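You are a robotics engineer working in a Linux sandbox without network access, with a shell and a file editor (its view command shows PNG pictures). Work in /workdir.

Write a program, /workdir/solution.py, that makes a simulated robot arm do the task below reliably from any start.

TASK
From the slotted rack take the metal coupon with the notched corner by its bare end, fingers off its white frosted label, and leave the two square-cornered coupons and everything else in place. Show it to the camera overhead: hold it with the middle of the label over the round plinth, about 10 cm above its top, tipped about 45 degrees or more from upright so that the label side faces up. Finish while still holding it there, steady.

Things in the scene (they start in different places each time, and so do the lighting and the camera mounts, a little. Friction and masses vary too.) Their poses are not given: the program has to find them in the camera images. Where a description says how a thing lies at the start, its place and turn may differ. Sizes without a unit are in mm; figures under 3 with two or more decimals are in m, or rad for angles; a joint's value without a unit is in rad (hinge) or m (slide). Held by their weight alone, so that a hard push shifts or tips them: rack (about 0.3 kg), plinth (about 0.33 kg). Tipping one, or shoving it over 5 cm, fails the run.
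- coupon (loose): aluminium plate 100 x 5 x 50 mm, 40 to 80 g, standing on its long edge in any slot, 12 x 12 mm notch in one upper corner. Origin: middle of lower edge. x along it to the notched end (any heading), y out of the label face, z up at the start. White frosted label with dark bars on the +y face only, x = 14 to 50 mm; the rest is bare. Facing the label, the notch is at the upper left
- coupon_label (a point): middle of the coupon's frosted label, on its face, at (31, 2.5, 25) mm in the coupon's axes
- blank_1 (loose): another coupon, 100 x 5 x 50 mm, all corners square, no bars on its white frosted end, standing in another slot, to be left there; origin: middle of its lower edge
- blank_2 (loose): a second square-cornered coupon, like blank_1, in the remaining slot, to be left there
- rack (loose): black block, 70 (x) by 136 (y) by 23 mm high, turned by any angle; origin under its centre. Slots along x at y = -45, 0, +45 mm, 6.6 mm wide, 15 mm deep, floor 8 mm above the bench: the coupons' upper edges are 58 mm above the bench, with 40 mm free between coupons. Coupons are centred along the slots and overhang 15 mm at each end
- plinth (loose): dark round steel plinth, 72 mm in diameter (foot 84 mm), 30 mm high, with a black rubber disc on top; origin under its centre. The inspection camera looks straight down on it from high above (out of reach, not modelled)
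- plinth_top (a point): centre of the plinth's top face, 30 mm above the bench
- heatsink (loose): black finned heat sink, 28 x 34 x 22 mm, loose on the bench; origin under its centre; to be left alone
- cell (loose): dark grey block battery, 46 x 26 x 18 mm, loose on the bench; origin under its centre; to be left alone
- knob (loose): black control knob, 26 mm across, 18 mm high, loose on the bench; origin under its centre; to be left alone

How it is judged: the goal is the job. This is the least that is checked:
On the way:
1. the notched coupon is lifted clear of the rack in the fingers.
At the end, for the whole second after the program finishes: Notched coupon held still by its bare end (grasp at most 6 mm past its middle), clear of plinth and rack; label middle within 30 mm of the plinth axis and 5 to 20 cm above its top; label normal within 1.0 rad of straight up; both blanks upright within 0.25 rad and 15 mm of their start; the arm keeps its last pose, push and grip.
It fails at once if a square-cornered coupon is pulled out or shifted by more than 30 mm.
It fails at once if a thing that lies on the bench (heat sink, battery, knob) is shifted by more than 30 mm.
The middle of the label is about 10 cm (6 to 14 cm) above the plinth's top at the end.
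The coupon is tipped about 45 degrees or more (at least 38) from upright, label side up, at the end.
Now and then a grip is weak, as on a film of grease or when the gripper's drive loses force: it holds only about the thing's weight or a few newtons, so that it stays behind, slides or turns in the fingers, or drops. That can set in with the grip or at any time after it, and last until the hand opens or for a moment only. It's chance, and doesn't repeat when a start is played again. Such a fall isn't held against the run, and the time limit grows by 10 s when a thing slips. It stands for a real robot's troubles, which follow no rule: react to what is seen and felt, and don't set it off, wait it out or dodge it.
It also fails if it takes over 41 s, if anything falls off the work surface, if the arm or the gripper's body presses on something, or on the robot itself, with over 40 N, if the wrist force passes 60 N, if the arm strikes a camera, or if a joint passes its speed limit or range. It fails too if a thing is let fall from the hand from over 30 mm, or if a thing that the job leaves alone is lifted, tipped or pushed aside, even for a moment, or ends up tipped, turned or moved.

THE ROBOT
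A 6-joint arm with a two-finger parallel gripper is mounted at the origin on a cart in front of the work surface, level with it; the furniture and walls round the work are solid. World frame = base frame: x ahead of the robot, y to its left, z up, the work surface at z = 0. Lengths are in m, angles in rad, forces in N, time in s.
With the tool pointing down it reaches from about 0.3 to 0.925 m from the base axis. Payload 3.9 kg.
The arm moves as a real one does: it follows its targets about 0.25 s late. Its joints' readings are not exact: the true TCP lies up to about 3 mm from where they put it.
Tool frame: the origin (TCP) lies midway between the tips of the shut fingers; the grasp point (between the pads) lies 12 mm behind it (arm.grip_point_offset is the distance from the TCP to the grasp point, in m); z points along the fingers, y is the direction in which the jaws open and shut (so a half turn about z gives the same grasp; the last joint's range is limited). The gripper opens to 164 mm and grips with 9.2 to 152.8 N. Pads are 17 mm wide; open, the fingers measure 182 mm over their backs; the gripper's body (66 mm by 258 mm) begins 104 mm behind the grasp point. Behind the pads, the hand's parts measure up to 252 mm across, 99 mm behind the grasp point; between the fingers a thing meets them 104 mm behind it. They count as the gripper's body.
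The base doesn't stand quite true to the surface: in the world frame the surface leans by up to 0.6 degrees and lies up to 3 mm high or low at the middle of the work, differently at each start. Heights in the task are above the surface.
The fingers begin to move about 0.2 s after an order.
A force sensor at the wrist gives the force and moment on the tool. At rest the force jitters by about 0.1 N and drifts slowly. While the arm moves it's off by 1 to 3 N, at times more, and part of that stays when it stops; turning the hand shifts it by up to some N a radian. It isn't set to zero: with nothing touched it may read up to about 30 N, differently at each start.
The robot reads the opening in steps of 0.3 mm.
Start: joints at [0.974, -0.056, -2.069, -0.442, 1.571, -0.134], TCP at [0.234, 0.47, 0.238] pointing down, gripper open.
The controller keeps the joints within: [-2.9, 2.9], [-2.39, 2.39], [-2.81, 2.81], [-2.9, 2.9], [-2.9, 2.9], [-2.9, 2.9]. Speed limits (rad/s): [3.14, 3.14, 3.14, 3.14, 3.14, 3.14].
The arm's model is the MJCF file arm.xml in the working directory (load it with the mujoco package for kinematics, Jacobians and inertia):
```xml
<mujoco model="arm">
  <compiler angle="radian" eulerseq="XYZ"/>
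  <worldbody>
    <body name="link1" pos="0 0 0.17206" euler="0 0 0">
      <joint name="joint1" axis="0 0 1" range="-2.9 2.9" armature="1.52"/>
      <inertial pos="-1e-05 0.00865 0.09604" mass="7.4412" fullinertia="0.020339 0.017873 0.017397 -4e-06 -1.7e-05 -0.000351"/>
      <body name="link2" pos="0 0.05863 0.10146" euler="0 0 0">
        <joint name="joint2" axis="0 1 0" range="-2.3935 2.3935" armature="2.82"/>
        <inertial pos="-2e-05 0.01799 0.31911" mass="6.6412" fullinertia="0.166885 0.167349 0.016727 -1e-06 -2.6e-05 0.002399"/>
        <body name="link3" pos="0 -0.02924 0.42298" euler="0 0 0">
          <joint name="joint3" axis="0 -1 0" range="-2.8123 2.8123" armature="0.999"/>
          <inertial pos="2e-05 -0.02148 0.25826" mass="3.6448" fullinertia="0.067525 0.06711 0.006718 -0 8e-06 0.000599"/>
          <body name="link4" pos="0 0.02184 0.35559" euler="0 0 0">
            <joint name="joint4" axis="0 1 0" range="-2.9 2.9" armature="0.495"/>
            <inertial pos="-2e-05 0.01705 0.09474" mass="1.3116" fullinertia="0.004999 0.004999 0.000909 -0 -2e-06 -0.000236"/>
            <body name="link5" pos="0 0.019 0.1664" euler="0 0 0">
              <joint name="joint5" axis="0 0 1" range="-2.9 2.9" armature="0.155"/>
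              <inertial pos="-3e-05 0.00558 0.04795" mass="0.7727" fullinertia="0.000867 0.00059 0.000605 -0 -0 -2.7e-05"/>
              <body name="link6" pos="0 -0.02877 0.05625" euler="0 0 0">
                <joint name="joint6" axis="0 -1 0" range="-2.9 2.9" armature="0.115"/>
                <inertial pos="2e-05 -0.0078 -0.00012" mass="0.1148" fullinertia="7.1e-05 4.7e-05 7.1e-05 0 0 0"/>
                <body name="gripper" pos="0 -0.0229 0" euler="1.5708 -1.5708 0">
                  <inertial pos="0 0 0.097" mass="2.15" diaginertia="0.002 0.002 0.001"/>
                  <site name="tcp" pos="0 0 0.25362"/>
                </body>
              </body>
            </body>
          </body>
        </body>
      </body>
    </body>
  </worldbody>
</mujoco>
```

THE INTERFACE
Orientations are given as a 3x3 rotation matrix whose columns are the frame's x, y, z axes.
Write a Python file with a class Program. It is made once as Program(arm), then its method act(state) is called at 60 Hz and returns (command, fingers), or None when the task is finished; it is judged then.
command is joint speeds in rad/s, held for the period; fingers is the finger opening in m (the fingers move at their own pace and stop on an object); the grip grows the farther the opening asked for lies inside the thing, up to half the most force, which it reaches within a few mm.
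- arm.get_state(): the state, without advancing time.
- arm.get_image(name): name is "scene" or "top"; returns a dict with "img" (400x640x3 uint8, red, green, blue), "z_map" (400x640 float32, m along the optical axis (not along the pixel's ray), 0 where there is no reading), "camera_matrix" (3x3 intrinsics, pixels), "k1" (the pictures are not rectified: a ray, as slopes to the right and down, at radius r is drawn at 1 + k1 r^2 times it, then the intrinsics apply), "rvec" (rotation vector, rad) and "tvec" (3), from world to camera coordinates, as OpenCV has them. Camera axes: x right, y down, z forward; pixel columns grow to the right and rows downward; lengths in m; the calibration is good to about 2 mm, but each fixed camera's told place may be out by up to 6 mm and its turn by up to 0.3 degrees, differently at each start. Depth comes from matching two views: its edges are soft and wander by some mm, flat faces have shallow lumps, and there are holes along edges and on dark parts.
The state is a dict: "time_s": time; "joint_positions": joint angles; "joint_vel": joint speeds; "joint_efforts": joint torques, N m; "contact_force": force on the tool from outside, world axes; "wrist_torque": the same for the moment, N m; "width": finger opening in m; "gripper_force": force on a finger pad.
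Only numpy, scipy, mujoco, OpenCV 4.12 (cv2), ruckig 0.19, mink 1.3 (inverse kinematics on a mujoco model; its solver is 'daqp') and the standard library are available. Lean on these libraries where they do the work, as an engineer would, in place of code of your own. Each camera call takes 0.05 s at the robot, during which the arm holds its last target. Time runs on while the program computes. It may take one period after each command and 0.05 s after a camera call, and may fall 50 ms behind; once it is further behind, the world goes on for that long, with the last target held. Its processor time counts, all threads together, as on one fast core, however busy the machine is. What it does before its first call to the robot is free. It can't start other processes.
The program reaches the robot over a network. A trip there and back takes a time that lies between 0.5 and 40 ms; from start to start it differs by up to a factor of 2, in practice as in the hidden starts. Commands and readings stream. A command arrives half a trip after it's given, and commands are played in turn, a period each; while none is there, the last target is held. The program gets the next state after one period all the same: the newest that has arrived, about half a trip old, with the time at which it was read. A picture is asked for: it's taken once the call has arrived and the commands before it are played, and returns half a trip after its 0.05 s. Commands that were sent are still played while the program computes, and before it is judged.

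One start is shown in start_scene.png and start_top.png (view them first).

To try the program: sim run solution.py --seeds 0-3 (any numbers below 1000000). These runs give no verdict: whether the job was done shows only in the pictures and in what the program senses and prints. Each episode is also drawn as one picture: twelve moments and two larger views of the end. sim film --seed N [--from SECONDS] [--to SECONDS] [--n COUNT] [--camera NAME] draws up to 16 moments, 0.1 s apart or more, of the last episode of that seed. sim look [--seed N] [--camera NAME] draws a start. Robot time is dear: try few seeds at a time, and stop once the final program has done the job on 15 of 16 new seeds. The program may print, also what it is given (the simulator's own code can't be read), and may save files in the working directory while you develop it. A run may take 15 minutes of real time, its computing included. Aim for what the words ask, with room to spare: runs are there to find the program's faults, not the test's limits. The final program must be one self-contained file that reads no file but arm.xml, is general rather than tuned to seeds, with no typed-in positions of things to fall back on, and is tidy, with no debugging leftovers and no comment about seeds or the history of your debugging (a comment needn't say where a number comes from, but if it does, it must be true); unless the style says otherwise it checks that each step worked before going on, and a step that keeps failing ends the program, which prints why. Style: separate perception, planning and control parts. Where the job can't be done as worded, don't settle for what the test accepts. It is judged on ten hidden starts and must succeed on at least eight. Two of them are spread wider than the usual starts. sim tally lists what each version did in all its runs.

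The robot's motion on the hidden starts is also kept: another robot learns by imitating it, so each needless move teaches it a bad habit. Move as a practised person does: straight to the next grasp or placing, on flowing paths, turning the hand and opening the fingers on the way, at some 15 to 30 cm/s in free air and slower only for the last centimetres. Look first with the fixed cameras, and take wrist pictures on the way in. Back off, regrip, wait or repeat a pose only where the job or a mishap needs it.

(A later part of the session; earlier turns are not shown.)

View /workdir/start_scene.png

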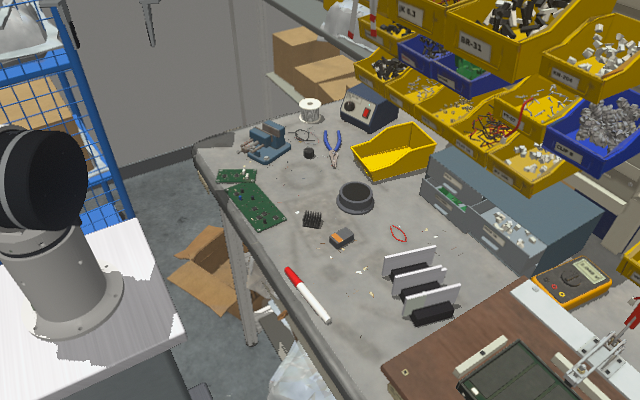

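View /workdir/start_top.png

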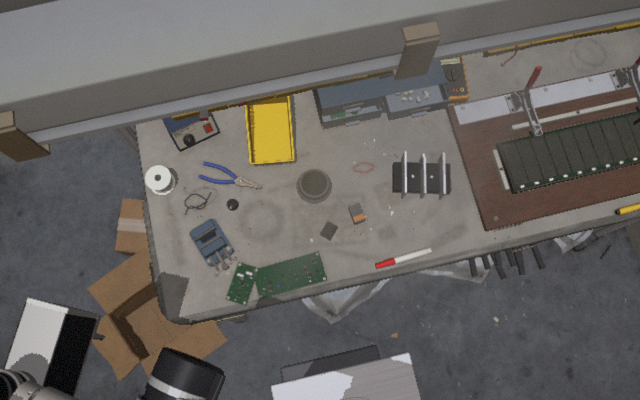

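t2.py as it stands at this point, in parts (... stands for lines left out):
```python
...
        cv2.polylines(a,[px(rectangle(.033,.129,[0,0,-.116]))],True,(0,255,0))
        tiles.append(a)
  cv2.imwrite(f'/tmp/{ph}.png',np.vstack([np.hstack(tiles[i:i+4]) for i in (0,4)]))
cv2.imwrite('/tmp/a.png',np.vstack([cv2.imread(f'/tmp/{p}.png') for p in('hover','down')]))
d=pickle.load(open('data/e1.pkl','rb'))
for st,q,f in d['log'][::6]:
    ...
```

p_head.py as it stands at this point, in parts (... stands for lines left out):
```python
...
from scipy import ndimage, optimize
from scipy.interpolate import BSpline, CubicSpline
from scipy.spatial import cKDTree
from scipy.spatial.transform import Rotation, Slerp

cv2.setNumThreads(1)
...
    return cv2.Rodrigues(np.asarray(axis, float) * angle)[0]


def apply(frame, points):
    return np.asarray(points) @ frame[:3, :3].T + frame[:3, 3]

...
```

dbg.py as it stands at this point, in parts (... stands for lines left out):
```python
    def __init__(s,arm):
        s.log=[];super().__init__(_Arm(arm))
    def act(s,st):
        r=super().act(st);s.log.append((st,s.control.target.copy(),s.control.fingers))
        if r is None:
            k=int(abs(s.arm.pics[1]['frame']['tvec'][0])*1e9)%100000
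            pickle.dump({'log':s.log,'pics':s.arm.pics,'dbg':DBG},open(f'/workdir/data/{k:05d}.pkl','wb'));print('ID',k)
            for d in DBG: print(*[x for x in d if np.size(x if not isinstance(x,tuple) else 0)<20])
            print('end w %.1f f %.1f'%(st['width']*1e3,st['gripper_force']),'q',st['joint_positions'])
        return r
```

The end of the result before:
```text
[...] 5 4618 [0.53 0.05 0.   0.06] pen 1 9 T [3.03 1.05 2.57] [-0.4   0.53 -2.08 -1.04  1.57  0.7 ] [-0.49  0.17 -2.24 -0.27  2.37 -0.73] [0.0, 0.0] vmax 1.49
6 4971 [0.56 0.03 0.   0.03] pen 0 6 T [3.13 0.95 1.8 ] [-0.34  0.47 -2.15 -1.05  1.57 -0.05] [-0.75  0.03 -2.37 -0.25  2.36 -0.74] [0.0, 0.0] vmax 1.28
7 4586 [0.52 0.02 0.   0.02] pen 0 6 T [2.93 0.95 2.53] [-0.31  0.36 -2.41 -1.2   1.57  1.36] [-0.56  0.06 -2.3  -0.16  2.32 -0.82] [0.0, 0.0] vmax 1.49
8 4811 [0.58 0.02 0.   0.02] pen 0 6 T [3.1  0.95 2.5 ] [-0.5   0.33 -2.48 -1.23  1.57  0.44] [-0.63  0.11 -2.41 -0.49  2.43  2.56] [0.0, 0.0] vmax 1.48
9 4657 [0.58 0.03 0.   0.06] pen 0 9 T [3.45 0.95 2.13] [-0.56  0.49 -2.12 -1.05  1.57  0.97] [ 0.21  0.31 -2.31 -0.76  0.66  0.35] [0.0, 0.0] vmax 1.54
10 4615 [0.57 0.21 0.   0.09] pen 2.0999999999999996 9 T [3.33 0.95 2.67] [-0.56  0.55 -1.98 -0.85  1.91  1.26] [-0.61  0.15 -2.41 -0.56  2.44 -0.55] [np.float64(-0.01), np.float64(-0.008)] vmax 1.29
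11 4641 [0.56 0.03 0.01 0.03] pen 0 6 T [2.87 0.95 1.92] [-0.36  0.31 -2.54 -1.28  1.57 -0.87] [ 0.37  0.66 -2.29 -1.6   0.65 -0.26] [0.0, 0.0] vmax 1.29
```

```bash
cd /workdir; cat p_head.py p_perc.py p_plan.py p_ctrl.py dbg.py > dev.py; sim run dev.py --seeds 0,5,9,10 | python ren2.py r
```

```text
seed 0: ran (10.72 s, 0.66 s of it while the program computed)
  peaks (forces smoothed over 0.04 s; joint_speed as a share of its limit): {'wrist_N': 1.77, 'joint_speed': 0.47}
    approach room 0.0
    corr [-1.39  3.95 -2.45] 0.004731977229804257
    carry room 0.0
    0.6512342824123547
    inhand (array([-2.2 , -0.  , 10.31]), array([-0.,  8., -0.]))
    end w 4.5 f 76.4 q [-0.54  0.1  -2.26 -0.17  2.33  2.33]
seed 5: ran (9.81 s, 0.84 s of it while the program computed)
  peaks (forces smoothed over 0.04 s; joint_speed as a share of its limit): {'wrist_N': 1.9, 'joint_speed': 0.47}
    approach room 0.0
    corr [-1.27  2.77  5.01] 0.004115446915316138
    carry room 0.0
    0.5444579729558164
    inhand (array([-2.5,  0. , -4. ]), array([0., 0., 0.]))
    end w 4.5 f 76.4 q [-0.48  0.15 -2.24 -0.26  2.35 -0.7 ]
seed 9: ran (9.3 s, 0.49 s of it while the program computed)
  peaks (forces smoothed over 0.04 s; joint_speed as a share of its limit): {'wrist_N': 3.42, 'joint_speed': 0.4}
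    approach room 0.0
    corr [-1.46  1.09  0.77] 0.004132151226220698
    carry room 0.0
    1.1674292692662411
    inhand (array([ 2.5,  0. , -4. ]), array([0., 0., 0.]))
    end w 4.5 f 76.4 q [ 0.21  0.3  -2.31 -0.75  0.67  0.36]
seed 10: ran (10.33 s, 0.88 s of it while the program computed)
  peaks (forces smoothed over 0.04 s; joint_speed as a share of its limit): {'wrist_N': 2.73, 'joint_speed': 0.41}
    approach room -0.010049892918904058
    corr [-1.85  1.25  1.28] 0.004658402087302566
    carry room -0.00538064371152331
    0.5502152221459823
    inhand (array([2.8 , 0.  , 3.45]), array([0., 0., 0.]))
    end w 4.5 f 76.4 q [-0.61  0.14 -2.41 -0.55  2.43 -0.55]
seed 0 drawn, picture: /workdir/pics/film_20_0.png
seed 5 drawn, picture: /workdir/pics/film_20_5.png
seed 9 drawn, picture: /workdir/pics/film_20_9.png
seed 10 drawn, picture: /workdir/pics/film_20_10.png
4 run
```

View /workdir/pics/film_20_0.png

View /workdir/pics/film_20_10.png

```bash
cd /workdir; cat > t5.py <<'E'
import sys,pickle
exec(''.join(open(f).read() for f in('p_head.py','p_perc.py','p_plan.py')));DBG=[]
K=Kinematics();rows=[]
for s in sys.argv[1:]:
    d=pickle.load(open(f'data/{s}.pkl','rb'));row=[]
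    for p in d['pics'][-2:]:
        v=View(p['frame']);T=K.tool(p['after']['joint_positions']);c=v.project(T[:3,3]).astype(int)
        for im in(v.colour[...,::-1],cv2.applyColorMap(np.clip((v.depth-(T[:3,3]-v.centre)@v.rotation[2]+.1)/.3*255,0,255).astype('u1'),cv2.COLORMAP_JET)):
            im=np.pad(im,((100,100),(100,100),(0,0)));row.append(cv2.resize(im[c[1]+40:c[1]+160,c[0]+40:c[0]+160],None,fx=3,fy=3,interpolation=0))
    ev=[x[0] for x in d['dbg'] if isinstance(x[0],np.ndarray)][-1]
    row.append(cv2.cvtColor(cv2.resize((ev*60+128).astype('u1'),(360,360),interpolation=0),cv2.COLOR_GRAY2BGR));rows.append(np.hstack(row))
cv2.imwrite('/tmp/a.png',np.vstack(rows))
E
python t5.py r0 r5 r9 r10
```

View /tmp/a.png

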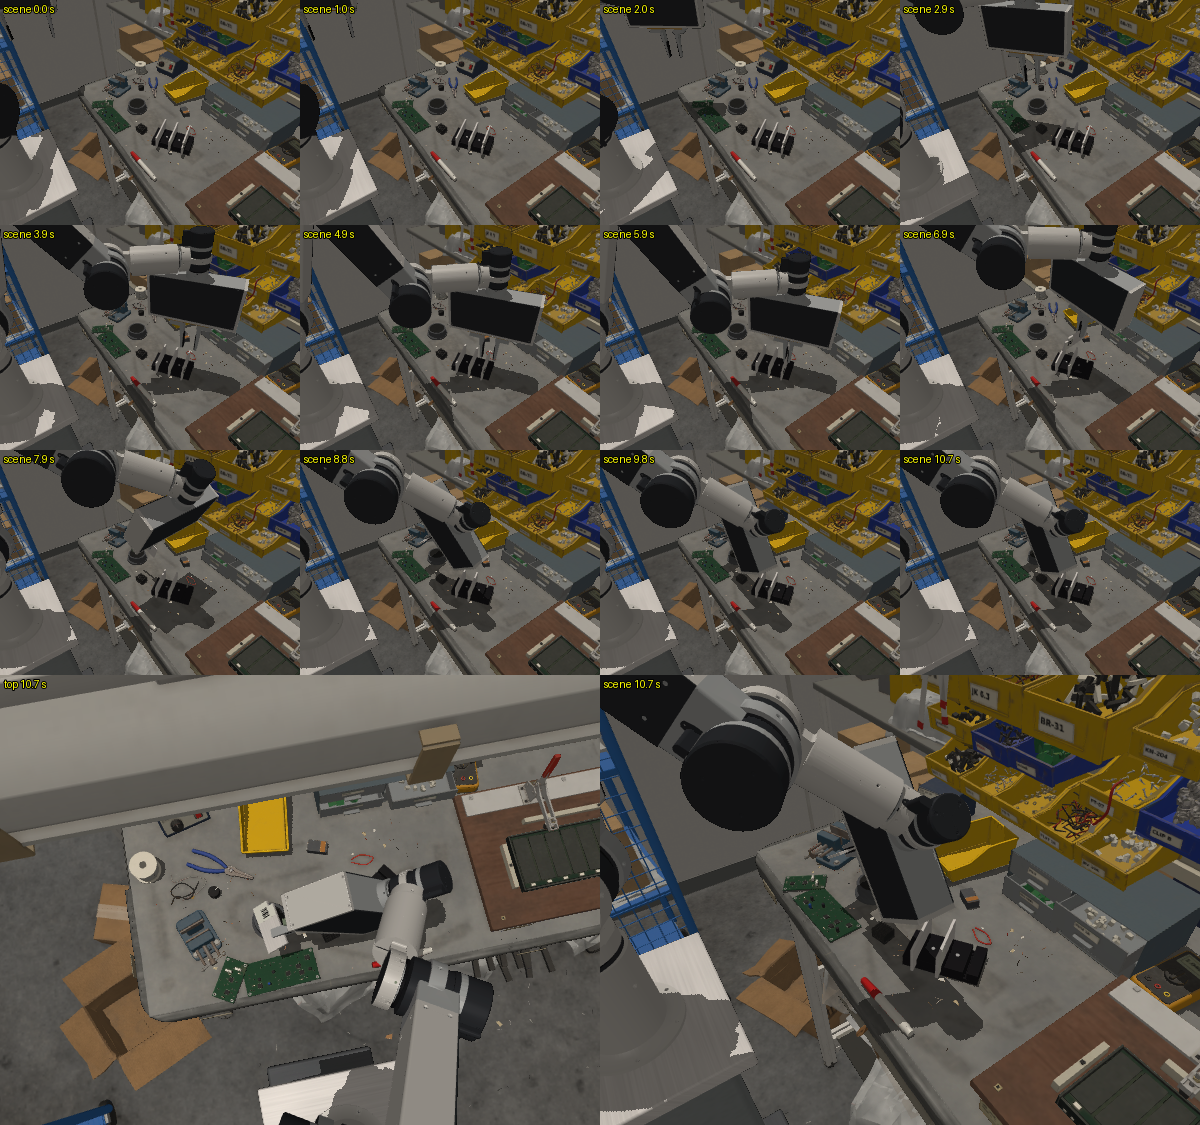

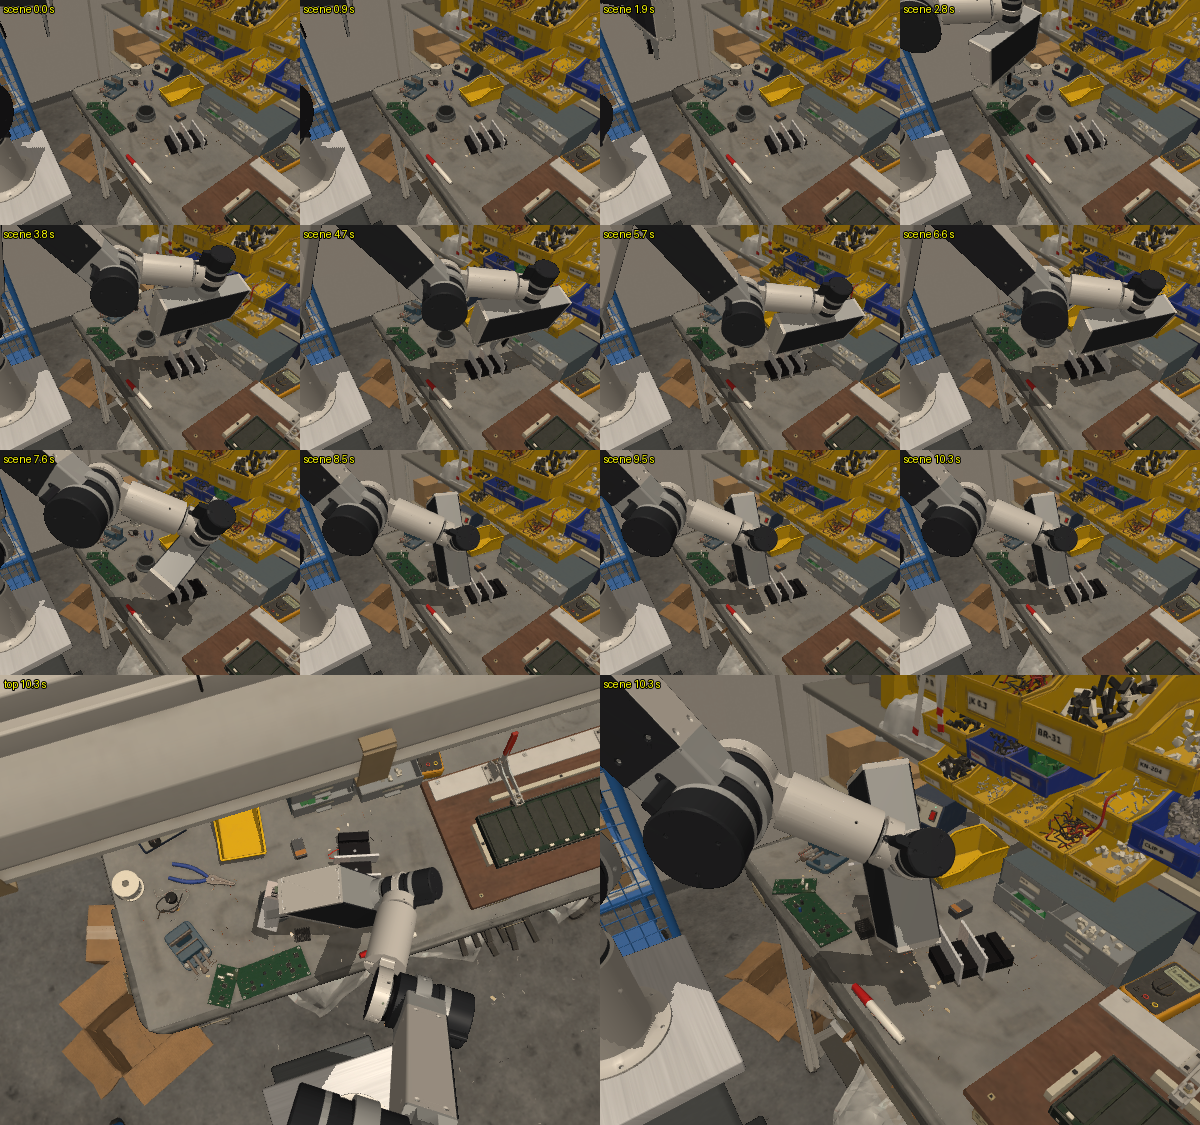

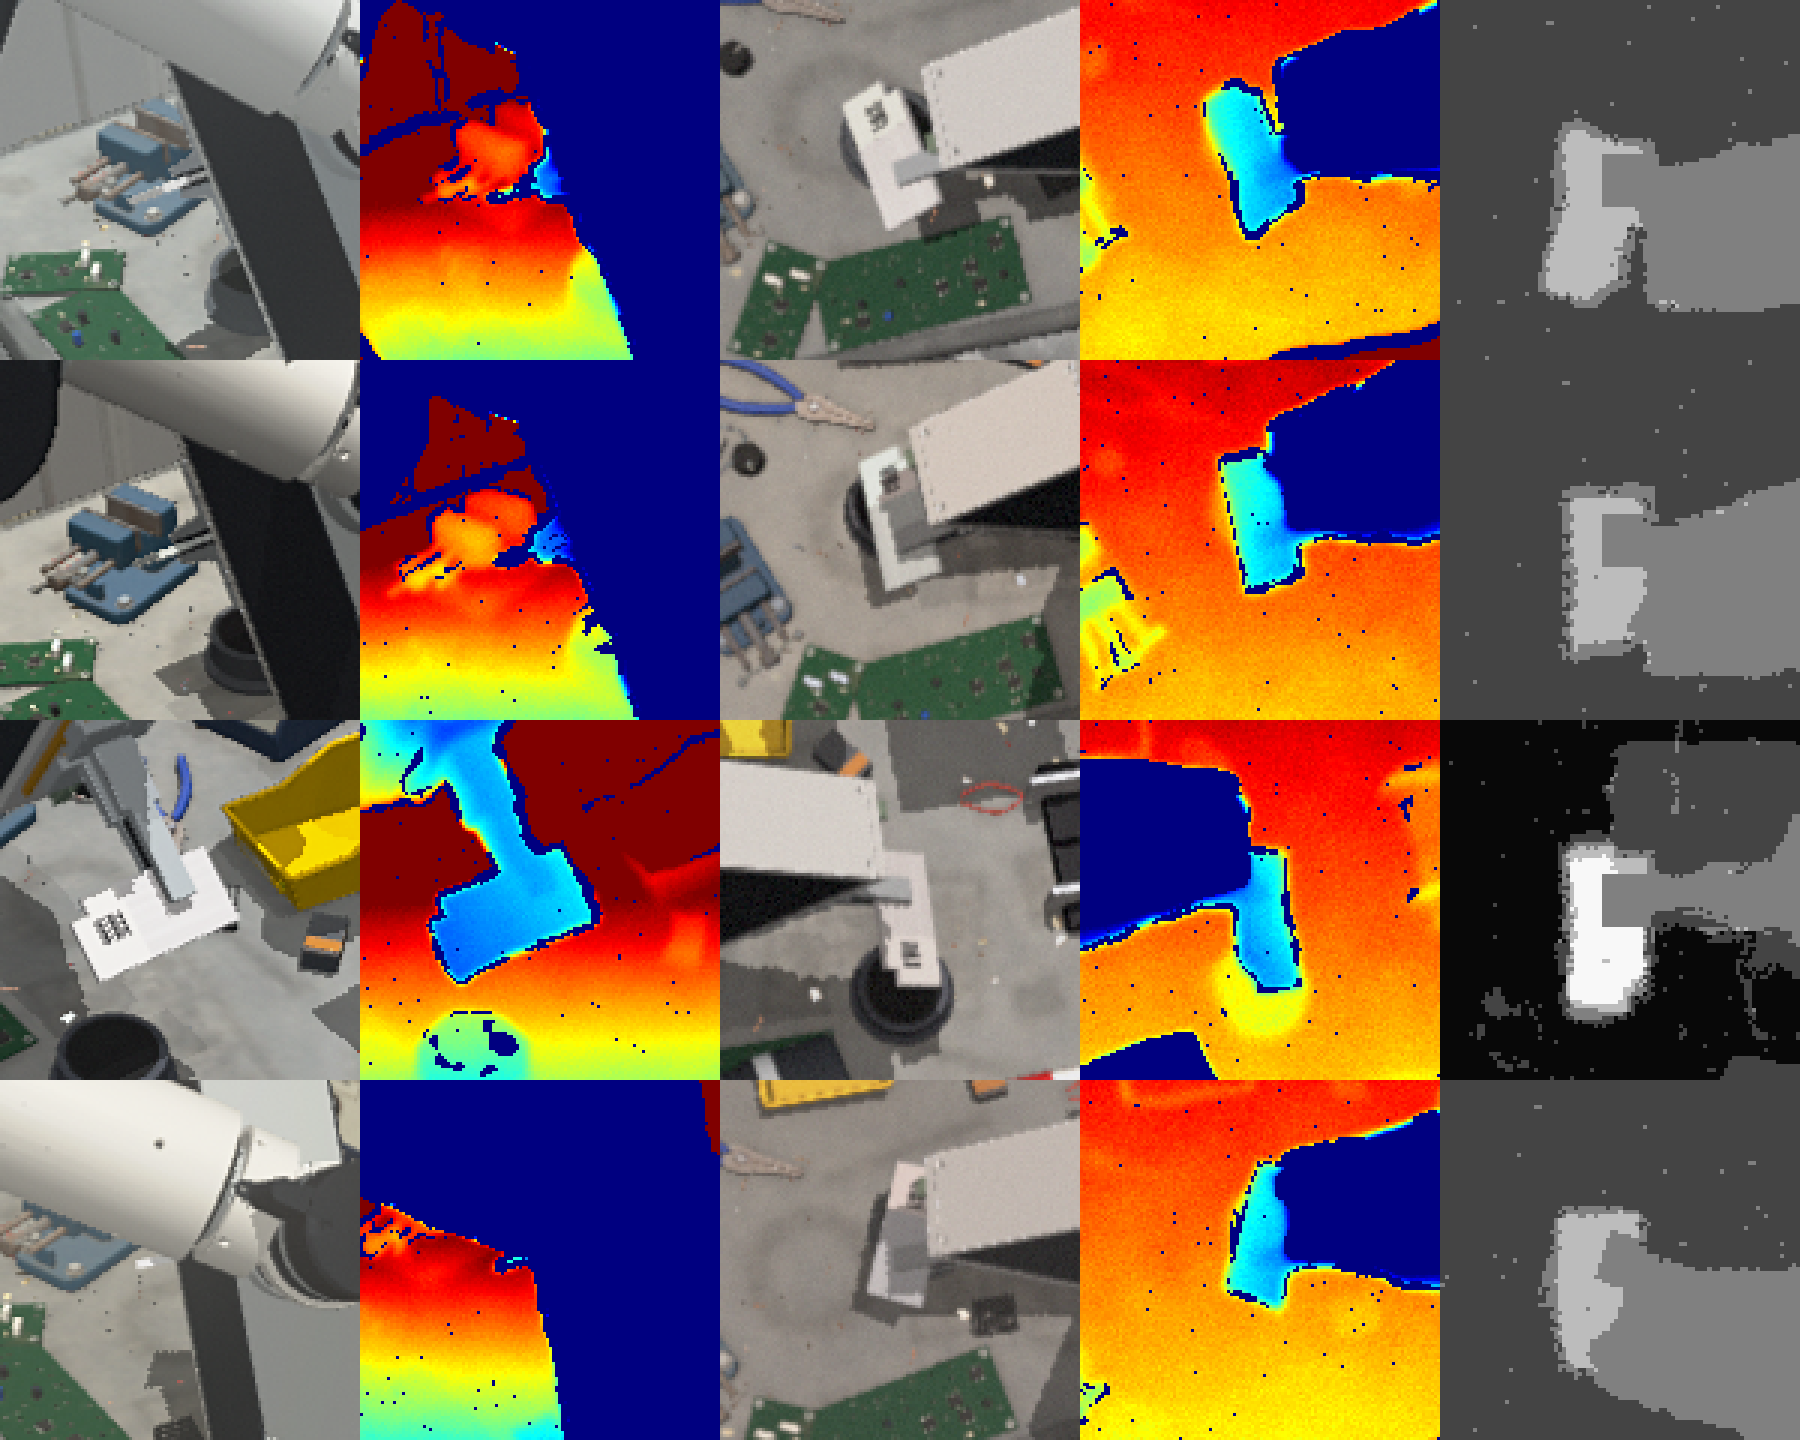

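```bash
cd /workdir; python - <<'E'
s=open('p_perc.py').read()
def rep(a,b,cnt=1):
    global s
    assert a in s,a
    s=s.replace(a,b)
def between(a,b,new):
    global s
    i=s.index(a);j=s.index(b,i) if b else len(s)
    s=s[:i]+new+s[j:]
rep('''        self.colour = frame["img"]
''','')
between('        self.all_points, grey','        self.plane =','''        points, grey = view.cloud()
        inside = self.covers(points)
        self.points, self.grey = points[inside], grey[inside]
''')
rep('''    def level(self''','''    @classmethod
    def covers(cls, points):
        return ((points > [*cls.LOW, -0.02]) & (points < [*cls.HIGH, 0.12])).all(-1)

    def level(self''')
between('def match_regions','def find_plinth','''def match(masks, regions):
    """Per cell, how the masks cover the square regions round it, each counted with its sign."""
    score = 0
    for name, signed in regions.items():
        kernel = sum(sign * region / region.sum() for sign, region in signed)
        size = round(np.sqrt(len(kernel)))
        score = score + cv2.filter2D(masks[name], -1, kernel.reshape(size, size), borderType=cv2.BORDER_CONSTANT)
    return score


''')
between('    score = match_regions(masks, [("top"','    if score.max() < 0.35','''    score = match(masks, {"top": [(1, radius < PLINTH_RADIUS - 0.004)],
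                          "raised": [(-1, (radius > 0.046) & (radius < 0.058))]})
''')
between('        score = match_regions(masks, [("ridge"','        if score.max() > best','''        score = match(masks, {"ridge": [(1, (x < 0.046) & (to_slot < 0.004)), (-1, between)],
                              "block": [(1, between)],
                              "raised": [(-1, (outside > 0.008) & (outside < 0.016))]})
''')
rep('np.arange(0, 180, 7.5)','np.arange(0, 180, 9)')
rep('''ON_BENCH = np.eye(6)[[0, 1, 5]]


''','')
between('def fit_on_bench','def hand_offset','''def fit_in_plane(view, edges, frame):
    """Slide and turn a rough frame in its x-y plane until the edges fit; return it and the fit."""
    axes = frame[:3, :3].T
    twists = np.vstack([np.pad(axes[:2], ((0, 0), (0, 3))), np.pad(axes[2], (3, 0))])
    steps = np.arange(-0.014, 0.0141, 0.002)
    shifts = grid(steps, steps) @ axes[:2]
    frames = [frame @ pose(rotation=turn(UP, angle)) for angle in np.radians(np.arange(-7.5, 8, 2.5))]
    scores = np.array([edges.contrast(view, turned, shifts) for turned in frames])
    i, j = np.unravel_index(scores.argmax(), scores.shape)
    frame = edges.refine(view, pose(shifts[j]) @ frames[i], twists)

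    # The long sides say little about the place along them, so the ends get a search of their own.
    shifts = np.outer(np.arange(-0.008, 0.0081, 0.001), frame[:3, 0])
    ends = edges.only(np.abs(edges.along[:, 1]) > 0.5)
    frame = edges.refine(view, pose(shifts[ends.contrast(view, frame, shifts).argmax()]) @ frame, twists)
    return frame, edges.contrast(view, frame)[0]


''')
between('@dataclass\nclass Sighting','def solid_points','''@dataclass
class Sighting:
    """A pose as each camera places it, by camera number; their calibrations differ by some mm."""
    frames: dict

    def mean(self):
        frames = np.array(list(self.frames.values()))
        return pose(frames[:, :3, 3].mean(0), Rotation.from_matrix(frames[:, :3, :3]).mean().as_matrix())

    def moved(self, local):
        return Sighting({camera: frame @ local for camera, frame in self.frames.items()})

    def correction(self, views, hand_offsets):
        """What to add to the mean to have it in the arm's own frame, or None."""
        information, total = np.zeros((3, 3)), np.zeros(3)
        for camera, frame in self.frames.items():
            if hand_offsets[camera] is not None:
                sight = unit(frame[:3, 3] - views[camera].centre)
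                weight = np.eye(3) - 0.7 * np.outer(sight, sight)  # depth is the least sure
                information += weight
                total += weight @ (frame[:3, 3] - hand_offsets[camera])
        if not information.any():
            return None
        return np.linalg.solve(information, total) - self.mean()[:3, 3]


''')
between('        racks, fits = zip','        if min(fits)','''        tops = Edges([rectangle(COUPON_LENGTH / 2, COUPON_THICKNESS / 2, [0, y, SLOT_FLOOR + COUPON_HEIGHT])
                      for y in SLOTS], 0.004)
        racks, fits = zip(*[fit_in_plane(m.view, tops, pose([*xy, m.level_near(xy)], turn(UP, yaw)))
                            for m in self.maps])
''')
between('        if min(fits)','        points = np.vstack','''        clear = {camera: racks[camera] for camera, fit in enumerate(fits) if fit > max(0.25, 0.6 * max(fits))}
        if not clear:
            raise StepFailed("the coupons are not to be seen in the rack")
        self.rack = Sighting(clear)

        evidence = [notch_evidence(views[camera], rack) for camera, rack in clear.items()]
        total = {corner: sum(e[corner] for e in evidence) for corner in evidence[0]}
        second, first = sorted(total, key=total.get)[-2:]
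        DBG.append(('notch', first, total[first], total[second], fits))
        if total[first] - total[second] < 25:
            raise StepFailed("cannot tell which coupon has the notch")
        self.slot, end = first
        self.coupon = self.rack.moved(pose([0, SLOTS[self.slot], SLOT_FLOOR], turn(UP, 0 if end > 0 else np.pi)))

''')
between('        points = np.vstack','def find_in_hand','''    def apart_from_rack(self, points):
        return points[(np.abs(apply(np.linalg.inv(self.rack.mean()), points)) > [0.062, 0.078, 0.08]).any(1)]

    def coupon_tops(self, with_target):
        """Points on the upper parts of the coupons in the rack."""
        slots = [y for k, y in enumerate(SLOTS) if with_target or k != self.slot]
        return apply(self.rack.mean(), grid(np.linspace(-0.05, 0.05, 11), slots, [0.04, 0.058]))

    def rack_top(self):
        return apply(self.rack.mean(), grid(np.linspace(-1, 1, 8) * RACK_HALF[0],
                                            np.linspace(-1, 1, 15) * RACK_HALF[1], [RACK_HEIGHT]))


def find_in_slot(survey, views):
    """The notched coupon if it stands in its slot, where it may have slid along, or None."""
    def ridge(view, frame):
        points = view.cloud(view.window(apply(frame, grid([-0.09, 0.09], [-0.01, 0.01], [0.02, 0.07]))))[0]
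        local = apply(np.linalg.inv(frame), points)
        return local[((local > [-0.085, -0.008, 0.03]) & (local < [0.085, 0.008, 0.075])).all(1)]

    slides = []
    for camera, frame in survey.coupon.frames.items():
        before, now = ridge(survey.maps[camera].view, frame), ridge(views[camera], frame)
        if len(before) > 30 and len(now) > 0.6 * len(before):
            change = np.percentile(now, [5, 95], axis=0) - np.percentile(before, [5, 95], axis=0)
            if abs(change[1, 2]) < 0.007 and abs(change[1, 0] - change[0, 0]) < 0.015:
                slides.append(change[:, 0].mean())
    return survey.coupon.moved(pose([np.mean(slides), 0, 0])) if slides else None


def new_patch(bench, view, is_robot):
    """Pixels and points of the largest light surface that has come since the first picture."""
    valid = ((bench.view.depth > 0) & (view.depth > 0)).astype(np.float32)
    nearer = np.clip(bench.view.depth - view.depth, -0.012, 0.012) * valid
    nearer = cv2.GaussianBlur(nearer, (0, 0), 1.5) / (cv2.GaussianBlur(valid, (0, 0), 1.5) + 0.01)
    light = cv2.morphologyEx(view.grey, cv2.MORPH_CLOSE, np.ones((5, 5))) > 0.5 * bench.bench_grey
    pixels = np.argwhere((nearer > 0.0028) & light & (view.depth > 0))[:, ::-1]
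    points = view.cloud(pixels)[0]
    chosen = bench.covers(points)
    chosen[chosen] = ~is_robot(points[chosen])
    mask = np.zeros(view.depth.shape, np.uint8)
    mask[pixels[chosen, 1], pixels[chosen, 0]] = 1
    mask = cv2.morphologyEx(mask, cv2.MORPH_CLOSE, np.ones((3, 3)))
    labels, count = ndimage.label(cv2.morphologyEx(mask, cv2.MORPH_OPEN, np.ones((5, 5))))
    largest = 1 + np.argmax(np.bincount(labels.ravel(), minlength=count + 2)[1:])
    chosen &= labels[pixels[:, 1], pixels[:, 0]] == largest
    return pixels[chosen], points[chosen]


def fit_face(bench, view, pixels, points):
    """Frame (x along it, z out of it) and fit of the coupon's face that a patch shows, or None."""
    if len(points) < 250:
        return None
    near = np.ones(len(points), bool)
    for band in (0.006, 0.004, 0.003, 0.003):
        centre = points[near].mean(0)
        normal = np.linalg.svd(points[near] - centre, full_matrices=False)[2][2]
        near = np.abs((points - centre) @ normal) < band
    normal = normal * np.sign(normal @ (view.centre - centre))
    if normal[2] > 0.99 and centre[2] - bench.level_near(centre[:2]) < 0.008:
        normal, centre[2] = UP, bench.level_near(centre[:2]) + COUPON_THICKNESS

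    first = np.linalg.svd(normal[None])[2][1]
    plane = pose(centre, np.column_stack([first, np.cross(normal, first), normal]))
    rays = view.rays(pixels[near])
    flat = apply(np.linalg.inv(plane), view.centre + rays * ((centre - view.centre) @ normal / (rays @ normal))[:, None])
    middle, size, angle = cv2.minAreaRect(flat[:, :2].astype(np.float32))
    DBG.append(('patch', len(points), centre, normal, np.array(size) * 1e3))
    if not (0.075 < max(size) < 0.125 and 0.03 < min(size) < 0.072):
        return None
    rough = plane @ pose([*middle, 0], turn(UP, np.radians(angle + 90 * (size[1] > size[0]))))
    face, fit = fit_in_plane(view, Edges([rectangle(COUPON_LENGTH / 2, COUPON_HEIGHT / 2, 0)], 0.003), rough)
    DBG.append(('fit', fit))
    return (face, fit) if fit > 0.35 else (rough, 0.0)


def find_fallen(survey, views, is_robot):
    """The notched coupon where it lies after a fall, or None."""
    fits = {camera: fit_face(bench, view, *new_patch(bench, view, is_robot))
            for camera, (bench, view) in enumerate(zip(survey.maps, views))}
    fits = {camera: fit for camera, fit in fits.items() if fit is not None}
    if not fits:
        return None
    best, best_fit = max(fits.values(), key=lambda item: item[1])
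    faces = {}
    for camera, (face, fit) in fits.items():
        face = face @ pose(rotation=turn(UP, np.pi * (face[:3, 0] @ best[:3, 0] < 0)))
        if fit >= 0.5 * best_fit and np.linalg.norm((face - best)[:3, 3]) < 0.02 and face[:3, 2] @ best[:3, 2] > 0.95:
            faces[camera] = face

    def marks(view, coupon, side):
        """How well the picture shows the notch, and the bars or none, where the pose has them."""
        def grey(xs, zs):
            return view.sample(view.project(apply(coupon, grid(xs, [side * COUPON_THICKNESS / 2], zs)))[None])[0]
        plain = np.median(grey(np.linspace(0.016, 0.046, 8), [0.004, 0.008, 0.034]))
        notch = np.abs(grey(np.linspace(0.042, 0.048, 4), np.linspace(0.042, 0.048, 4)) - plain).mean()
        bars = grey(np.linspace(0.023, 0.039, 12), np.linspace(0.019, 0.029, 4)).std()
        return min(notch / plain, 0.3) + (2 * (bars / plain - 0.08) if side > 0 else 0)

    options = []
    for end, side in itertools.product((1, -1), repeat=2):
        rotation = np.column_stack([[end, 0, 0], [0, 0, side], [0, -end * side, 0]])
        coupon = Sighting(faces).moved(pose(-rotation @ [0, side * COUPON_THICKNESS / 2, COUPON_HEIGHT / 2], rotation))
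        options.append((sum(marks(views[camera], frame, side) for camera, frame in coupon.frames.items()), coupon))
    DBG.append(('marks', np.array([o[0] for o in options])))
    return max(options, key=lambda option: option[0])[1]


''')
rep('''    sight = world.mean(0) - view.centre
    sight /= np.linalg.norm(sight)
''','''    sight = unit(world.mean(0) - view.centre)
''')
rep('''        sight = world.mean(0) - view.centre
        if abs(sight @ (tool @ hold)[:3, 1]) < 0.25 * np.linalg.norm(sight):
''','''        if abs(unit(world.mean(0) - view.centre) @ (tool @ hold)[:3, 1]) < 0.25:
''')
rep('''    return best[1] if best[0] > 0.12 else None
''','''    return best[1] if best[0] > 0.2 else None
''')
open('p_perc.py','w').write(s)

s=open('p_head.py').read()
rep('def apply(','''def unit(vector):
    return vector / np.linalg.norm(vector)


def apply(''')
rep('Rotation, Slerp','Rotation')
open('p_head.py','w').write(s)

s=open('p_plan.py').read()
rep('''SHOW_HEIGHT = 0.10
SHOW_TIP = np.radians(54)
''','''SHOW_HEIGHT = 0.10
# Ways to show the label as (tip from upright, extra height, penalty); the second spares a long
# turn of the hand where something tall stands under it.
SHOW_STYLES = ((np.radians(54), 0.0, 0.0), (np.radians(49), 0.01, 0.4))
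''')
between('    def hand_room','    def arm_room','''    def box_room(self, frame, box, margin):
        reach = np.linalg.norm(box[1] - box[0]) / 2 + margin
        near = self.points[self.tree.query_ball_point(apply(frame, (box[0] + box[1]) / 2), reach)]
        return box_distance((near - frame[:3, 3]) @ frame[:3, :3], box).min(initial=margin) - margin

    def body_room(self, tool):
        above_bench = apply(tool, HAND_CORNERS)[:, 2].min()
        return min(above_bench - BODY_MARGIN, self.box_room(tool, HAND_BODY, BODY_MARGIN))

    def finger_room(self, tool, opening, margin=FINGER_MARGIN):
        return min(self.box_room(tool @ pose([0, side * (opening + 0.009) / 2, 0]), FINGER_BOX, margin)
                   for side in (-1, 1))

    def hand_room(self, tool, opening, hold=None):
        load = 0.0 if hold is None else self.box_room(tool @ hold, COUPON_BOX, FINGER_MARGIN)
        return min(self.body_room(tool), self.finger_room(tool, opening), load)

''')
rep('''0.0025, 0.05]))
''','''0.0025, 0.05]))
FINGER_BOX = (np.array([-0.0085, -0.0045, -0.116]), np.array([0.0085, 0.0045, 0]))
HAND_CORNERS = grid(*zip(*HAND_BODY))
''')
rep('''    penalty: float = 0.0
''','''    penalty: float          # grasps of equal penalty differ by a half turn of the hand
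    feel: bool = False      # whether the fingertips must find the surface under the coupon
''')
rep('''def best_of''','''def fallen_grasps(coupon, obstacles):
    """Grasps of a fallen coupon's bare end, across its edges or its faces, with room for the fingers."""
    side = np.sign(coupon[2, 1])
    choices = []
    # With the label down, only a steeply leaning hand can later turn it up.
    for lean in (0, 0.35, -0.35) if side > 0 else (0.9, -0.9, 1.05, -1.05, 0.7, -0.7, 0.35, -0.35, 0):
        along = turn(UP, side * lean) @ [0, -side, 0]
        tips = [-0.028, side * (0.002 + 0.0085 * abs(np.sin(lean))), COUPON_HEIGHT / 2]
        choices += [(tips, UP, along, COUPON_HEIGHT, COUPON_HEIGHT + spare) for spare in (0.026, 0.014)]
    for angle in np.radians([0, 180, 45, 135, 90]):
        along = turn([0, 1, 0], -angle) @ -UP
        tips = [-0.028, 0, COUPON_HEIGHT / 2] - 0.003 * along
        choices.append((tips, [0, 1, 0], along, COUPON_THICKNESS, 0.028))
    for penalty, (tips, jaws, along, width, opening) in enumerate(choices):
        tool = coupon @ pose(tips, np.column_stack([np.cross(jaws, along), jaws, along]))
        lowest = apply(tool, [[0, opening / 2, 0], [0, -opening / 2, 0]])[:, 2].min()
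        if tool[2, 2] > -0.45 or lowest < -0.003 or obstacles.finger_room(tool, opening, 0.002) < 0:
            continue
        by_edges = width == COUPON_HEIGHT
        entry = 0.045 * (side * coupon[:3, 1] if by_edges else -tool[:3, 2])
        for half_turn in (0, np.pi):
            yield Grasp(tool @ pose(rotation=turn(UP, half_turn)), entry, opening, width, penalty, by_edges)


def best_of''')
rep('def is_hand(','def is_robot(')
rep("lie on the robot's own hand and wrist.","lie on the robot's own hand and arm.")
between('        box = (HAND_BODY[0]','    def reach','''        links = np.vstack([np.linspace(centres[k], centres[k + 1], 6) for k in (1, 2, 3, 4)])
        hand = (HAND_BODY[0], HAND_BODY[1] * [1, 1, 0])
        return ((box_distance(apply(np.linalg.inv(tool), points), hand) < 0.03)
                | (cKDTree(links).query(points)[0] < 0.16))

''')
between('    @staticmethod\n    def show_tools','    def approach','''    @staticmethod
    def show_tools(hold, target, step):
        """(penalty, tool pose) pairs that put the label on the target, tipped up, in any heading."""
        down = np.diag([1.0, -1, -1])
        normal = down @ hold[:3, 1]
        level = turn(UP, -np.arctan2(normal[1], normal[0])) @ down
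        for (tip, height, penalty), heading in itertools.product(SHOW_STYLES, np.radians(np.arange(0, 360, step))):
            rotation = turn(UP, heading) @ turn([0, -1, 0], max(0, tip - np.arcsin(np.clip(normal[2], -1, 1)))) @ level
            yield penalty, pose(target + height * UP - rotation @ apply(hold, LABEL_MIDDLE), rotation)

    def show_poses(self, q, hold, target, obstacles, opening, step=15):
        """(effort, joint angles) for showing the label, with the least effort first."""
        found = []
        for penalty, tool in self.show_tools(hold, target, step):
            room = obstacles.hand_room(tool, opening, hold)
            end = self.reach(tool, q) if room > -0.015 else None
            if end is None or abs(np.sin(end[4])) < 0.2:
                continue
            centres = self.kinematics.joint_centres(end)
            room = min(room, obstacles.arm_room(centres))
            hides_label = np.linalg.norm(np.linspace(centres[3], centres[4], 8) - target, axis=1).min() < 0
            hides_label = np.linalg.norm((np.linspace(centres[3], centres[4], 8) - target)[:, :2], axis=1).min() < 0.07
            if room > -0.015:
                effort = np.linalg.norm((end - q) * [2, 2, 2, 1.5, 1, 0.7])
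                found.append((effort + penalty - 200 * room + 3 * hides_label, end))
        return sorted(found, key=lambda item: item[0])

'''.replace('''            hides_label = np.linalg.norm(np.linspace(centres[3], centres[4], 8) - target, axis=1).min() < 0
''',''))
rep('''            back = grasp.entry / np.linalg.norm(grasp.entry)
            inward = -entry * [1, 1, 0] / np.linalg.norm(entry[:2])
''','''            back, inward = unit(grasp.entry), unit(entry * [-1, -1, 0])
''')
rep('''obstacles, 0.005, 45)
                    if shows:''','''obstacles, grasp.width, 30)
                    if shows and obstacles.arm_room(self.kinematics.joint_centres(end)) > -0.015:''')
rep('''                    at_grasp = obstacles.hand_room(grasp.tool, grasp.opening, fingers=False)
''','')
rep('min(room, at_grasp)','min(room, obstacles.body_room(grasp.tool))')
between('    def enter(',None,'''    def straight(self, q, tool):
        end = self.kinematics.solve(tool, q)
        if end is None:
            raise StepFailed("a pose is out of reach")
        return Path(self.kinematics, q, end)

    def depart(self, q, ends, obstacles, opening, hold=None):
        """The path to one of the ends that first rises clear, or where there is no headroom, slides out."""
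        tool = self.kinematics.tool(q)
        start, inward = tool[:3, 3], unit(tool[:3, 3] * [-1, -1, 0])
        along = unit(np.cross(tool[:3, 1], UP))
        exits = [[0.035 * UP, 0.08 * UP, 0.125 * UP],
                 [0.025 * UP, 0.05 * UP, 0.075 * UP, 0.08 * UP + 0.08 * inward]]
        for way in (along, -along):
            exits.append([0.012 * UP, 0.024 * UP, 0.032 * UP, 0.035 * UP + 0.06 * way,
                          0.04 * UP + 0.12 * way + 0.03 * inward, 0.09 * UP + 0.12 * way + 0.10 * inward])
        if start[2] > 0.10:
            exits.insert(0, [0.02 * UP])

        def options():
            for steps, end in itertools.product(exits, ends):
                finish = self.kinematics.tool(end)[:3, 3]
                between = (start + steps[-1] + finish) / 2
                between[2] = max(between[2], finish[2] + 0.01)
                path = Path(self.kinematics, q, end, [(start + step, 0) for step in steps] + [(between, 0.5)])
                yield path.room(obstacles, opening, hold), path

        room, path = best_of(options())
        DBG.append(('depart room', room))
        if room < -BODY_MARGIN:
            raise StepFailed("there is no free way on from the grasp")
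        return path

    def carry(self, q, hold, target, obstacles, opening):
        """The path that lifts the coupon and swings it over the plinth."""
        shows = self.show_poses(q, hold, target, obstacles, opening)[:4]
        return self.depart(q, [end for _, end in shows], obstacles, opening, hold)

    def stand_aside(self, q, home, obstacles, opening):
        """The path towards the start pose, just far enough to give the cameras a free view."""
        here, there = self.kinematics.tool(q)[:3, 3], self.kinematics.tool(home)[:3, 3]
        remaining = np.arctan2(there[1], there[0]) - np.arctan2(here[1], here[0])
        end = home.copy()
        end[0] -= np.sign(remaining) * max(0, abs(remaining) - 0.8)
        end[5] = q[5]
        return self.depart(q, [end], obstacles, opening)

''')
rep('''    def timed(self, first_speed=FREE_SPEED, last_speed=FREE_SPEED):
        """Joint targets, one per period, from rest to rest."""''','''    def timed(self, first_speed=FREE_SPEED, last_speed=FREE_SPEED, top_speed=FREE_SPEED):
        """Joint targets, one per period, from rest to rest."""''')
rep("np.minimum(speed, FREE_SPEED)","np.minimum(speed, top_speed)")
open('p_plan.py','w').write(s)

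s=open('p_ctrl.py').read()
between('    def holds(',None,'''    def holds(self, width):
        return abs(self.state["width"] - width) < 0.002 + 0.03 * width

    def grips_firmly(self):
        return self.state["gripper_force"] > self.FIRM_GRIP

    def set_fingers(self, opening):
        self.fingers = opening
        yield from self.wait(lambda: abs(self.state["width"] - opening) < 0.002, 1.5)


# ------------------------------------------------------------------- the job

class Mishap(Exception):
    """The coupon was missed or lost; it has to be looked for and taken again."""


class Program:
    ATTEMPTS = 4

    def __init__(self, arm):
        self.kinematics = Kinematics()
        self.planner = Planner(self.kinematics)
        self.pad_middle = np.array([0, 0, -arm.grip_point_offset])
        self.control = Control(arm, self.kinematics)
        self.home = self.control.target.copy()
        self.hand_offsets = [None] * len(CAMERAS)
        self.steps = self.run()

    def act(self, state):
        self.control.state = state
        try:
            return next(self.steps), self.control.fingers
        except StopIteration:
            return None
        except StepFailed as reason:
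            print(f"Stopped: {reason}.")
            return None

    def run(self):
        views, _ = self.control.look()
        survey = Survey(views)
        target = survey.plinth_top + SHOW_HEIGHT * UP
        coupon, in_slot = survey.coupon, True
        for attempt in range(1, self.ATTEMPTS + 1):
            before, after = self.obstacles(views, survey, coupon.mean(), in_slot)
            grasps = rack_grasps(coupon.mean()) if in_slot else fallen_grasps(coupon.mean(), after)
            grasp, path = self.planner.approach(self.control.target, grasps, coupon.mean(), target, before)
            hold = np.linalg.inv(grasp.tool) @ coupon.mean()
            try:
                correction = yield from self.reach_in(coupon, grasp, path)
                yield from self.grip_and_carry(grasp, hold, target + correction, after)
                yield from self.present(grasp, hold, target + correction)
                return
            except Mishap as mishap:
                print(f"Attempt {attempt}: {mishap}.")
            if attempt < self.ATTEMPTS:
                views, coupon, in_slot = yield from self.search(survey, grasp, after)
        raise StepFailed("the coupon could not be taken and kept")

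    def obstacles(self, views, survey, coupon, in_slot):
        """The obstacles before and after the coupon is taken."""
        points = survey.apart_from_rack(np.vstack([solid_points(view) for view in views]))
        points = points[~self.planner.is_robot(points, self.control.target)]
        if in_slot:
            return [Obstacles(np.vstack([points, survey.coupon_tops(with_target)])) for with_target in (True, False)]
        points = points[box_distance(apply(np.linalg.inv(coupon), points), COUPON_BOX) > 0.008]
        return [Obstacles(np.vstack([points, survey.coupon_tops(False), survey.rack_top()]))] * 2

    def reach_in(self, coupon, grasp, path):
        """Bring the open fingers round the coupon, lined up by a look at the hand on the way."""
        control, planner = self.control, self.planner
        control.fingers = grasp.opening
        if not (yield from control.play(path.timed(last_speed=0.12))):
            raise StepFailed("the arm met something on its way to the coupon")
        for _ in range(2):
            views, tools = control.look()
            self.hand_offsets = [hand_offset(view, tool) for view, tool in zip(views, tools)]
            correction = coupon.correction(views, self.hand_offsets)
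            if correction is not None:
                break
        else:
            print("The hand was not made out in the pictures; trusting the cameras' calibration.")
            correction = np.zeros(3)
        DBG.append(('corr', correction * 1e3, [o is None for o in self.hand_offsets], grasp.penalty))
        yield from control.wait(lambda: abs(control.state["width"] - grasp.opening) < 0.004, 1.0)
        tool = pose(correction) @ grasp.tool
        targets = planner.straight(control.target, tool).timed(NEAR_SPEED, NEAR_SPEED)
        if not (yield from control.play(targets, force_limit=8.0)):
            raise Mishap("a finger met something")
        if grasp.feel:
            yield from self.feel_down(tool, -unit(grasp.entry))
        return correction

    def feel_down(self, tool, direction):
        """Creep on until the fingertips touch what the coupon lies on, and ease off."""
        control = self.control
        yield from control.wait(lambda: control.lag() < 0.001, 0.6)
        path = self.planner.straight(control.target, pose(0.010 * direction) @ tool)
        if not (yield from control.play(path.timed(top_speed=0.01), force_limit=3.0)):
            touching = self.kinematics.tool(control.state["joint_positions"])
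            DBG.append(('touch', (touching - tool)[:3, 3] @ direction * 1e3))
            yield from control.play(self.planner.straight(control.target, pose(-0.001 * direction) @ touching).timed())

    def grip_and_carry(self, grasp, hold, target, obstacles):
        control = self.control
        control.fingers = 0.0
        yield from control.wait(lambda: False, 0.1)
        targets = self.planner.carry(control.target, hold, target, obstacles, grasp.width).timed(NEAR_SPEED)
        firm = yield from control.wait(control.grips_firmly, 1.0)
        if not firm and control.holds(grasp.width):
            print("The grip is weak; gripping again.")
            yield from control.set_fingers(grasp.width + 0.01)
            control.fingers = 0.0
            yield from control.wait(control.grips_firmly, 1.0)
        yield from control.wait(lambda: control.holds(grasp.width), 0.2)
        if not control.holds(grasp.width):
            raise Mishap("the fingers did not close on the coupon")
        yield from self.move_holding(targets, grasp)

    def move_holding(self, targets, grasp):
        control = self.control
        arrived = yield from control.play(targets, stop=lambda: not control.holds(grasp.width))
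        if arrived:
            yield from control.wait(lambda: control.lag() < 0.002 or not control.holds(grasp.width), 1.0)
        if not control.holds(grasp.width):
            raise Mishap("the coupon slipped out of the fingers")
        if not arrived:
            raise StepFailed("the arm met something while carrying the coupon")

    def present(self, grasp, hold, target):
        """Check that the coupon sits still in the hand, and put its label right if it has slipped."""
        control = self.control
        for look in range(6):
            views, tools = control.look()
            seen = find_in_hand(views, [tool if offset is None else pose(offset) @ tool
                                        for tool, offset in zip(tools, self.hand_offsets)], hold, self.pad_middle)
            if seen is None:
                print("The coupon is felt in the fingers but not seen there.")
                seen = hold
            slip = np.linalg.norm(apply(seen, LABEL_MIDDLE) - apply(hold, LABEL_MIDDLE))
            miss = target - apply(tools[-1] @ seen, LABEL_MIDDLE)
            DBG.append(('inhand', slip * 1e3, miss * 1e3, Rotation.from_matrix(hold[:3,:3].T@seen[:3,:3]).as_rotvec(degrees=True), apply(np.linalg.inv(seen), self.pad_middle) * 1e3))
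            hold = seen
            if np.linalg.norm(miss[:2]) > 0.012 or abs(miss[2]) > 0.02:
                print("The coupon has moved in the fingers; putting the label back over the plinth.")
                path = self.planner.straight(control.target, pose(miss) @ self.kinematics.tool(control.target))
                yield from self.move_holding(path.timed(top_speed=0.15), grasp)
            elif slip > 0.008 or (look == 0 and not control.grips_firmly()):
                yield from self.move_holding([control.target] * 24, grasp)
            else:
                yield from self.move_holding([control.target], grasp)
                if apply(np.linalg.inv(hold), self.pad_middle)[0] > 0.005:
                    raise StepFailed("the coupon has slid so that the fingers are at its label")
                return
        raise StepFailed("the coupon does not come to rest in the fingers")

    def search(self, survey, grasp, obstacles):
        """Open the hand, take it out of the cameras' way and find the coupon again."""
        control = self.control
        if control.state["width"] > 0.002:
            yield from control.set_fingers(grasp.opening)
        control.fingers = grasp.opening
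        path = self.planner.stand_aside(control.target, self.home, obstacles, grasp.opening)
        if not (yield from control.play(path.timed(NEAR_SPEED))):
            raise StepFailed("the arm met something while standing aside")
        for _ in range(3):
            views, _ = control.look()
            standing = find_in_slot(survey, views)
            coupon = standing or find_fallen(survey, views, lambda points: self.planner.is_robot(points, control.target))
            if coupon:
                DBG.append(('found', standing is not None, coupon.mean()[:3, 3], coupon.mean()[:3, 0], coupon.mean()[:3, 1], list(coupon.frames)))
                return views, coupon, standing is not None
        raise StepFailed("the coupon is nowhere to be seen")
''')
rep("    PICTURE_AGE = 0.05\n","    PICTURE_AGE = 0.05     # s from a picture to the first state after it\n    FIRM_GRIP = 30.0       # N\n")
open('p_ctrl.py','w').write(s)

s=open('offline.py').read()
rep("pts=S.surroundings[~P.is_hand(S.surroundings,q)]","pts=S.apart_from_rack(np.vstack([solid_points(m.view) for m in S.maps]));pts=pts[~P.is_robot(pts,q)]")
rep("upper_edges","coupon_tops");rep("P.enter","P.straight");rep("for x in DBG]","for x in DBG[1:]],np.array(DBG[0][2:4])")
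open('offline.py','w').write(s)

s=open('dbg.py').read()
rep("        r=super().act(st);","""        r=super().act(st)
        if FAULTS and r is not None:
            k=int(abs(s.arm.pics[1]['frame']['tvec'][0])*1e9)%100000
            if not hasattr(s,'t0') and st['gripper_force']>30: s.t0=st['time_s'];DBG.append(('fault',FAULTS.get(k)))
            if hasattr(s,'t0') and k in FAULTS:
                a,b=FAULTS[k]
                if a<=st['time_s']-s.t0<a+b: r=(r[0],0.009)
        """)
open('dbg.py','w').write(s)
E
OMP_NUM_THREADS=1 python offline.py 0 12
cat > mk.py <<'E'
import sys
from util import load
F={}
for a in sys.argv[1:]:
    s,t,d=a.split(':');F[int(abs(load(s)['top'][0]['tvec'][0])*1e9)%100000]=(float(t),float(d))
open('dev.py','w').write(''.join(open(f).read() for f in('p_head.py','p_perc.py','p_plan.py','p_ctrl.py','dbg.py'))+f'FAULTS={F}\n')
E
```

```text
0 4793 [0.45 0.06 0.   0.04] pen 0 6 T [3.3  0.95 2.13] [-0.47  0.44 -2.2  -1.07  1.57 -1.08] [ 0.46  0.39 -2.4  -1.3   0.72 -0.1 ] [np.float64(0.0), np.float64(0.0)] [ 160.3  -109.14] vmax 1.01
1 4347 [0.41 0.05 0.   0.04] pen 0 6 T [3.53 0.95 2.12] [-0.64  0.47 -2.19 -1.09  1.57 -0.25] [ 0.25  0.56 -2.2  -1.21  0.63 -0.02] [np.float64(0.0), np.float64(0.0)] [ 184.04 -160.28] vmax 0.99
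2 4652 [0.4  0.06 0.   0.04] pen 0 6 T [3.28 0.95 2.02] [-0.46  0.46 -2.2  -1.09  1.57 -1.16] [ 0.32  0.67 -2.37 -1.74  0.66 -0.34] [np.float64(0.0), np.float64(0.0)] [108.03 -93.01] vmax 1.37
3 4267 [0.43 0.06 0.   0.04] pen 0 6 T [3.48 0.95 2.3 ] [-0.59  0.49 -2.17 -1.09  1.57 -1.02] [-0.5   0.16 -2.26 -0.26  2.36 -0.75] [np.float64(0.0), np.float64(0.0)] [ 119.67 -109.07] vmax 1.08
4 4499 [0.42 0.06 0.   0.05] pen 0 7 T [3.45 0.95 2.05] [-0.5   0.52 -2.06 -1.    1.57 -0.8 ] [ 0.33  0.49 -2.17 -1.01  0.63  0.11] [np.float64(0.0), np.float64(0.0)] [ 194.96 -112.73] vmax 1.14
5 4618 [0.41 0.11 0.   0.06] pen 1 9 T [3.03 1.05 2.57] [-0.4   0.53 -2.08 -1.04  1.57  0.7 ] [-0.49  0.17 -2.24 -0.27  2.37 -0.73] [np.float64(0.0), np.float64(0.0)] [ 186.7  -144.07] vmax 1.49
6 4971 [0.41 0.05 0.   0.04] pen 0 6 T [3.13 0.95 1.85] [-0.34  0.47 -2.15 -1.05  1.57 -0.05] [-0.75  0.03 -2.37 -0.25  2.36 -0.74] [np.float64(0.0), np.float64(0.0)] [ 117.38 -112.37] vmax 1.32
7 4586 [0.42 0.06 0.   0.04] pen 0 6 T [2.93 0.95 2.58] [-0.31  0.36 -2.41 -1.2   1.57  1.36] [-0.56  0.06 -2.3  -0.16  2.32 -0.82] [np.float64(0.0), np.float64(0.0)] [129.72 -89.55] vmax 1.49
8 4811 [0.41 0.06 0.   0.04] pen 0 6 T [3.1  0.95 2.55] [-0.5   0.33 -2.48 -1.23  1.57  0.44] [-0.63  0.11 -2.41 -0.49  2.43  2.56] [np.float64(0.0), np.float64(0.0)] [ 134.53 -120.31] vmax 1.48
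9 4657 [0.43 0.07 0.   0.07] pen 0 9 T [3.45 0.95 2.13] [-0.56  0.49 -2.12 -1.05  1.57  0.97] [ 0.21  0.31 -2.31 -0.76  0.66  0.35] [np.float64(0.0), np.float64(0.0)] [ 187.7  -165.26] vmax 1.54
10 4615 [0.4  0.26 0.   0.09] pen 2.0999999999999996 9 T [3.33 0.95 2.67] [-0.56  0.55 -1.98 -0.85  1.91  1.26] [-0.61  0.15 -2.41 -0.56  2.44 -0.55] [np.float64(-0.01), np.float64(-0.008)] [ 145.15 -115.49] vmax 1.29
11 4641 [0.41 0.06 0.   0.03] pen 0 6 T [2.87 0.95 1.98] [-0.36  0.31 -2.54 -1.28  1.57 -0.87] [ 0.37  0.66 -2.29 -1.6   0.65 -0.26] [np.float64(0.0), np.float64(0.0)] [  80.95 -114.25] vmax 1.31
```

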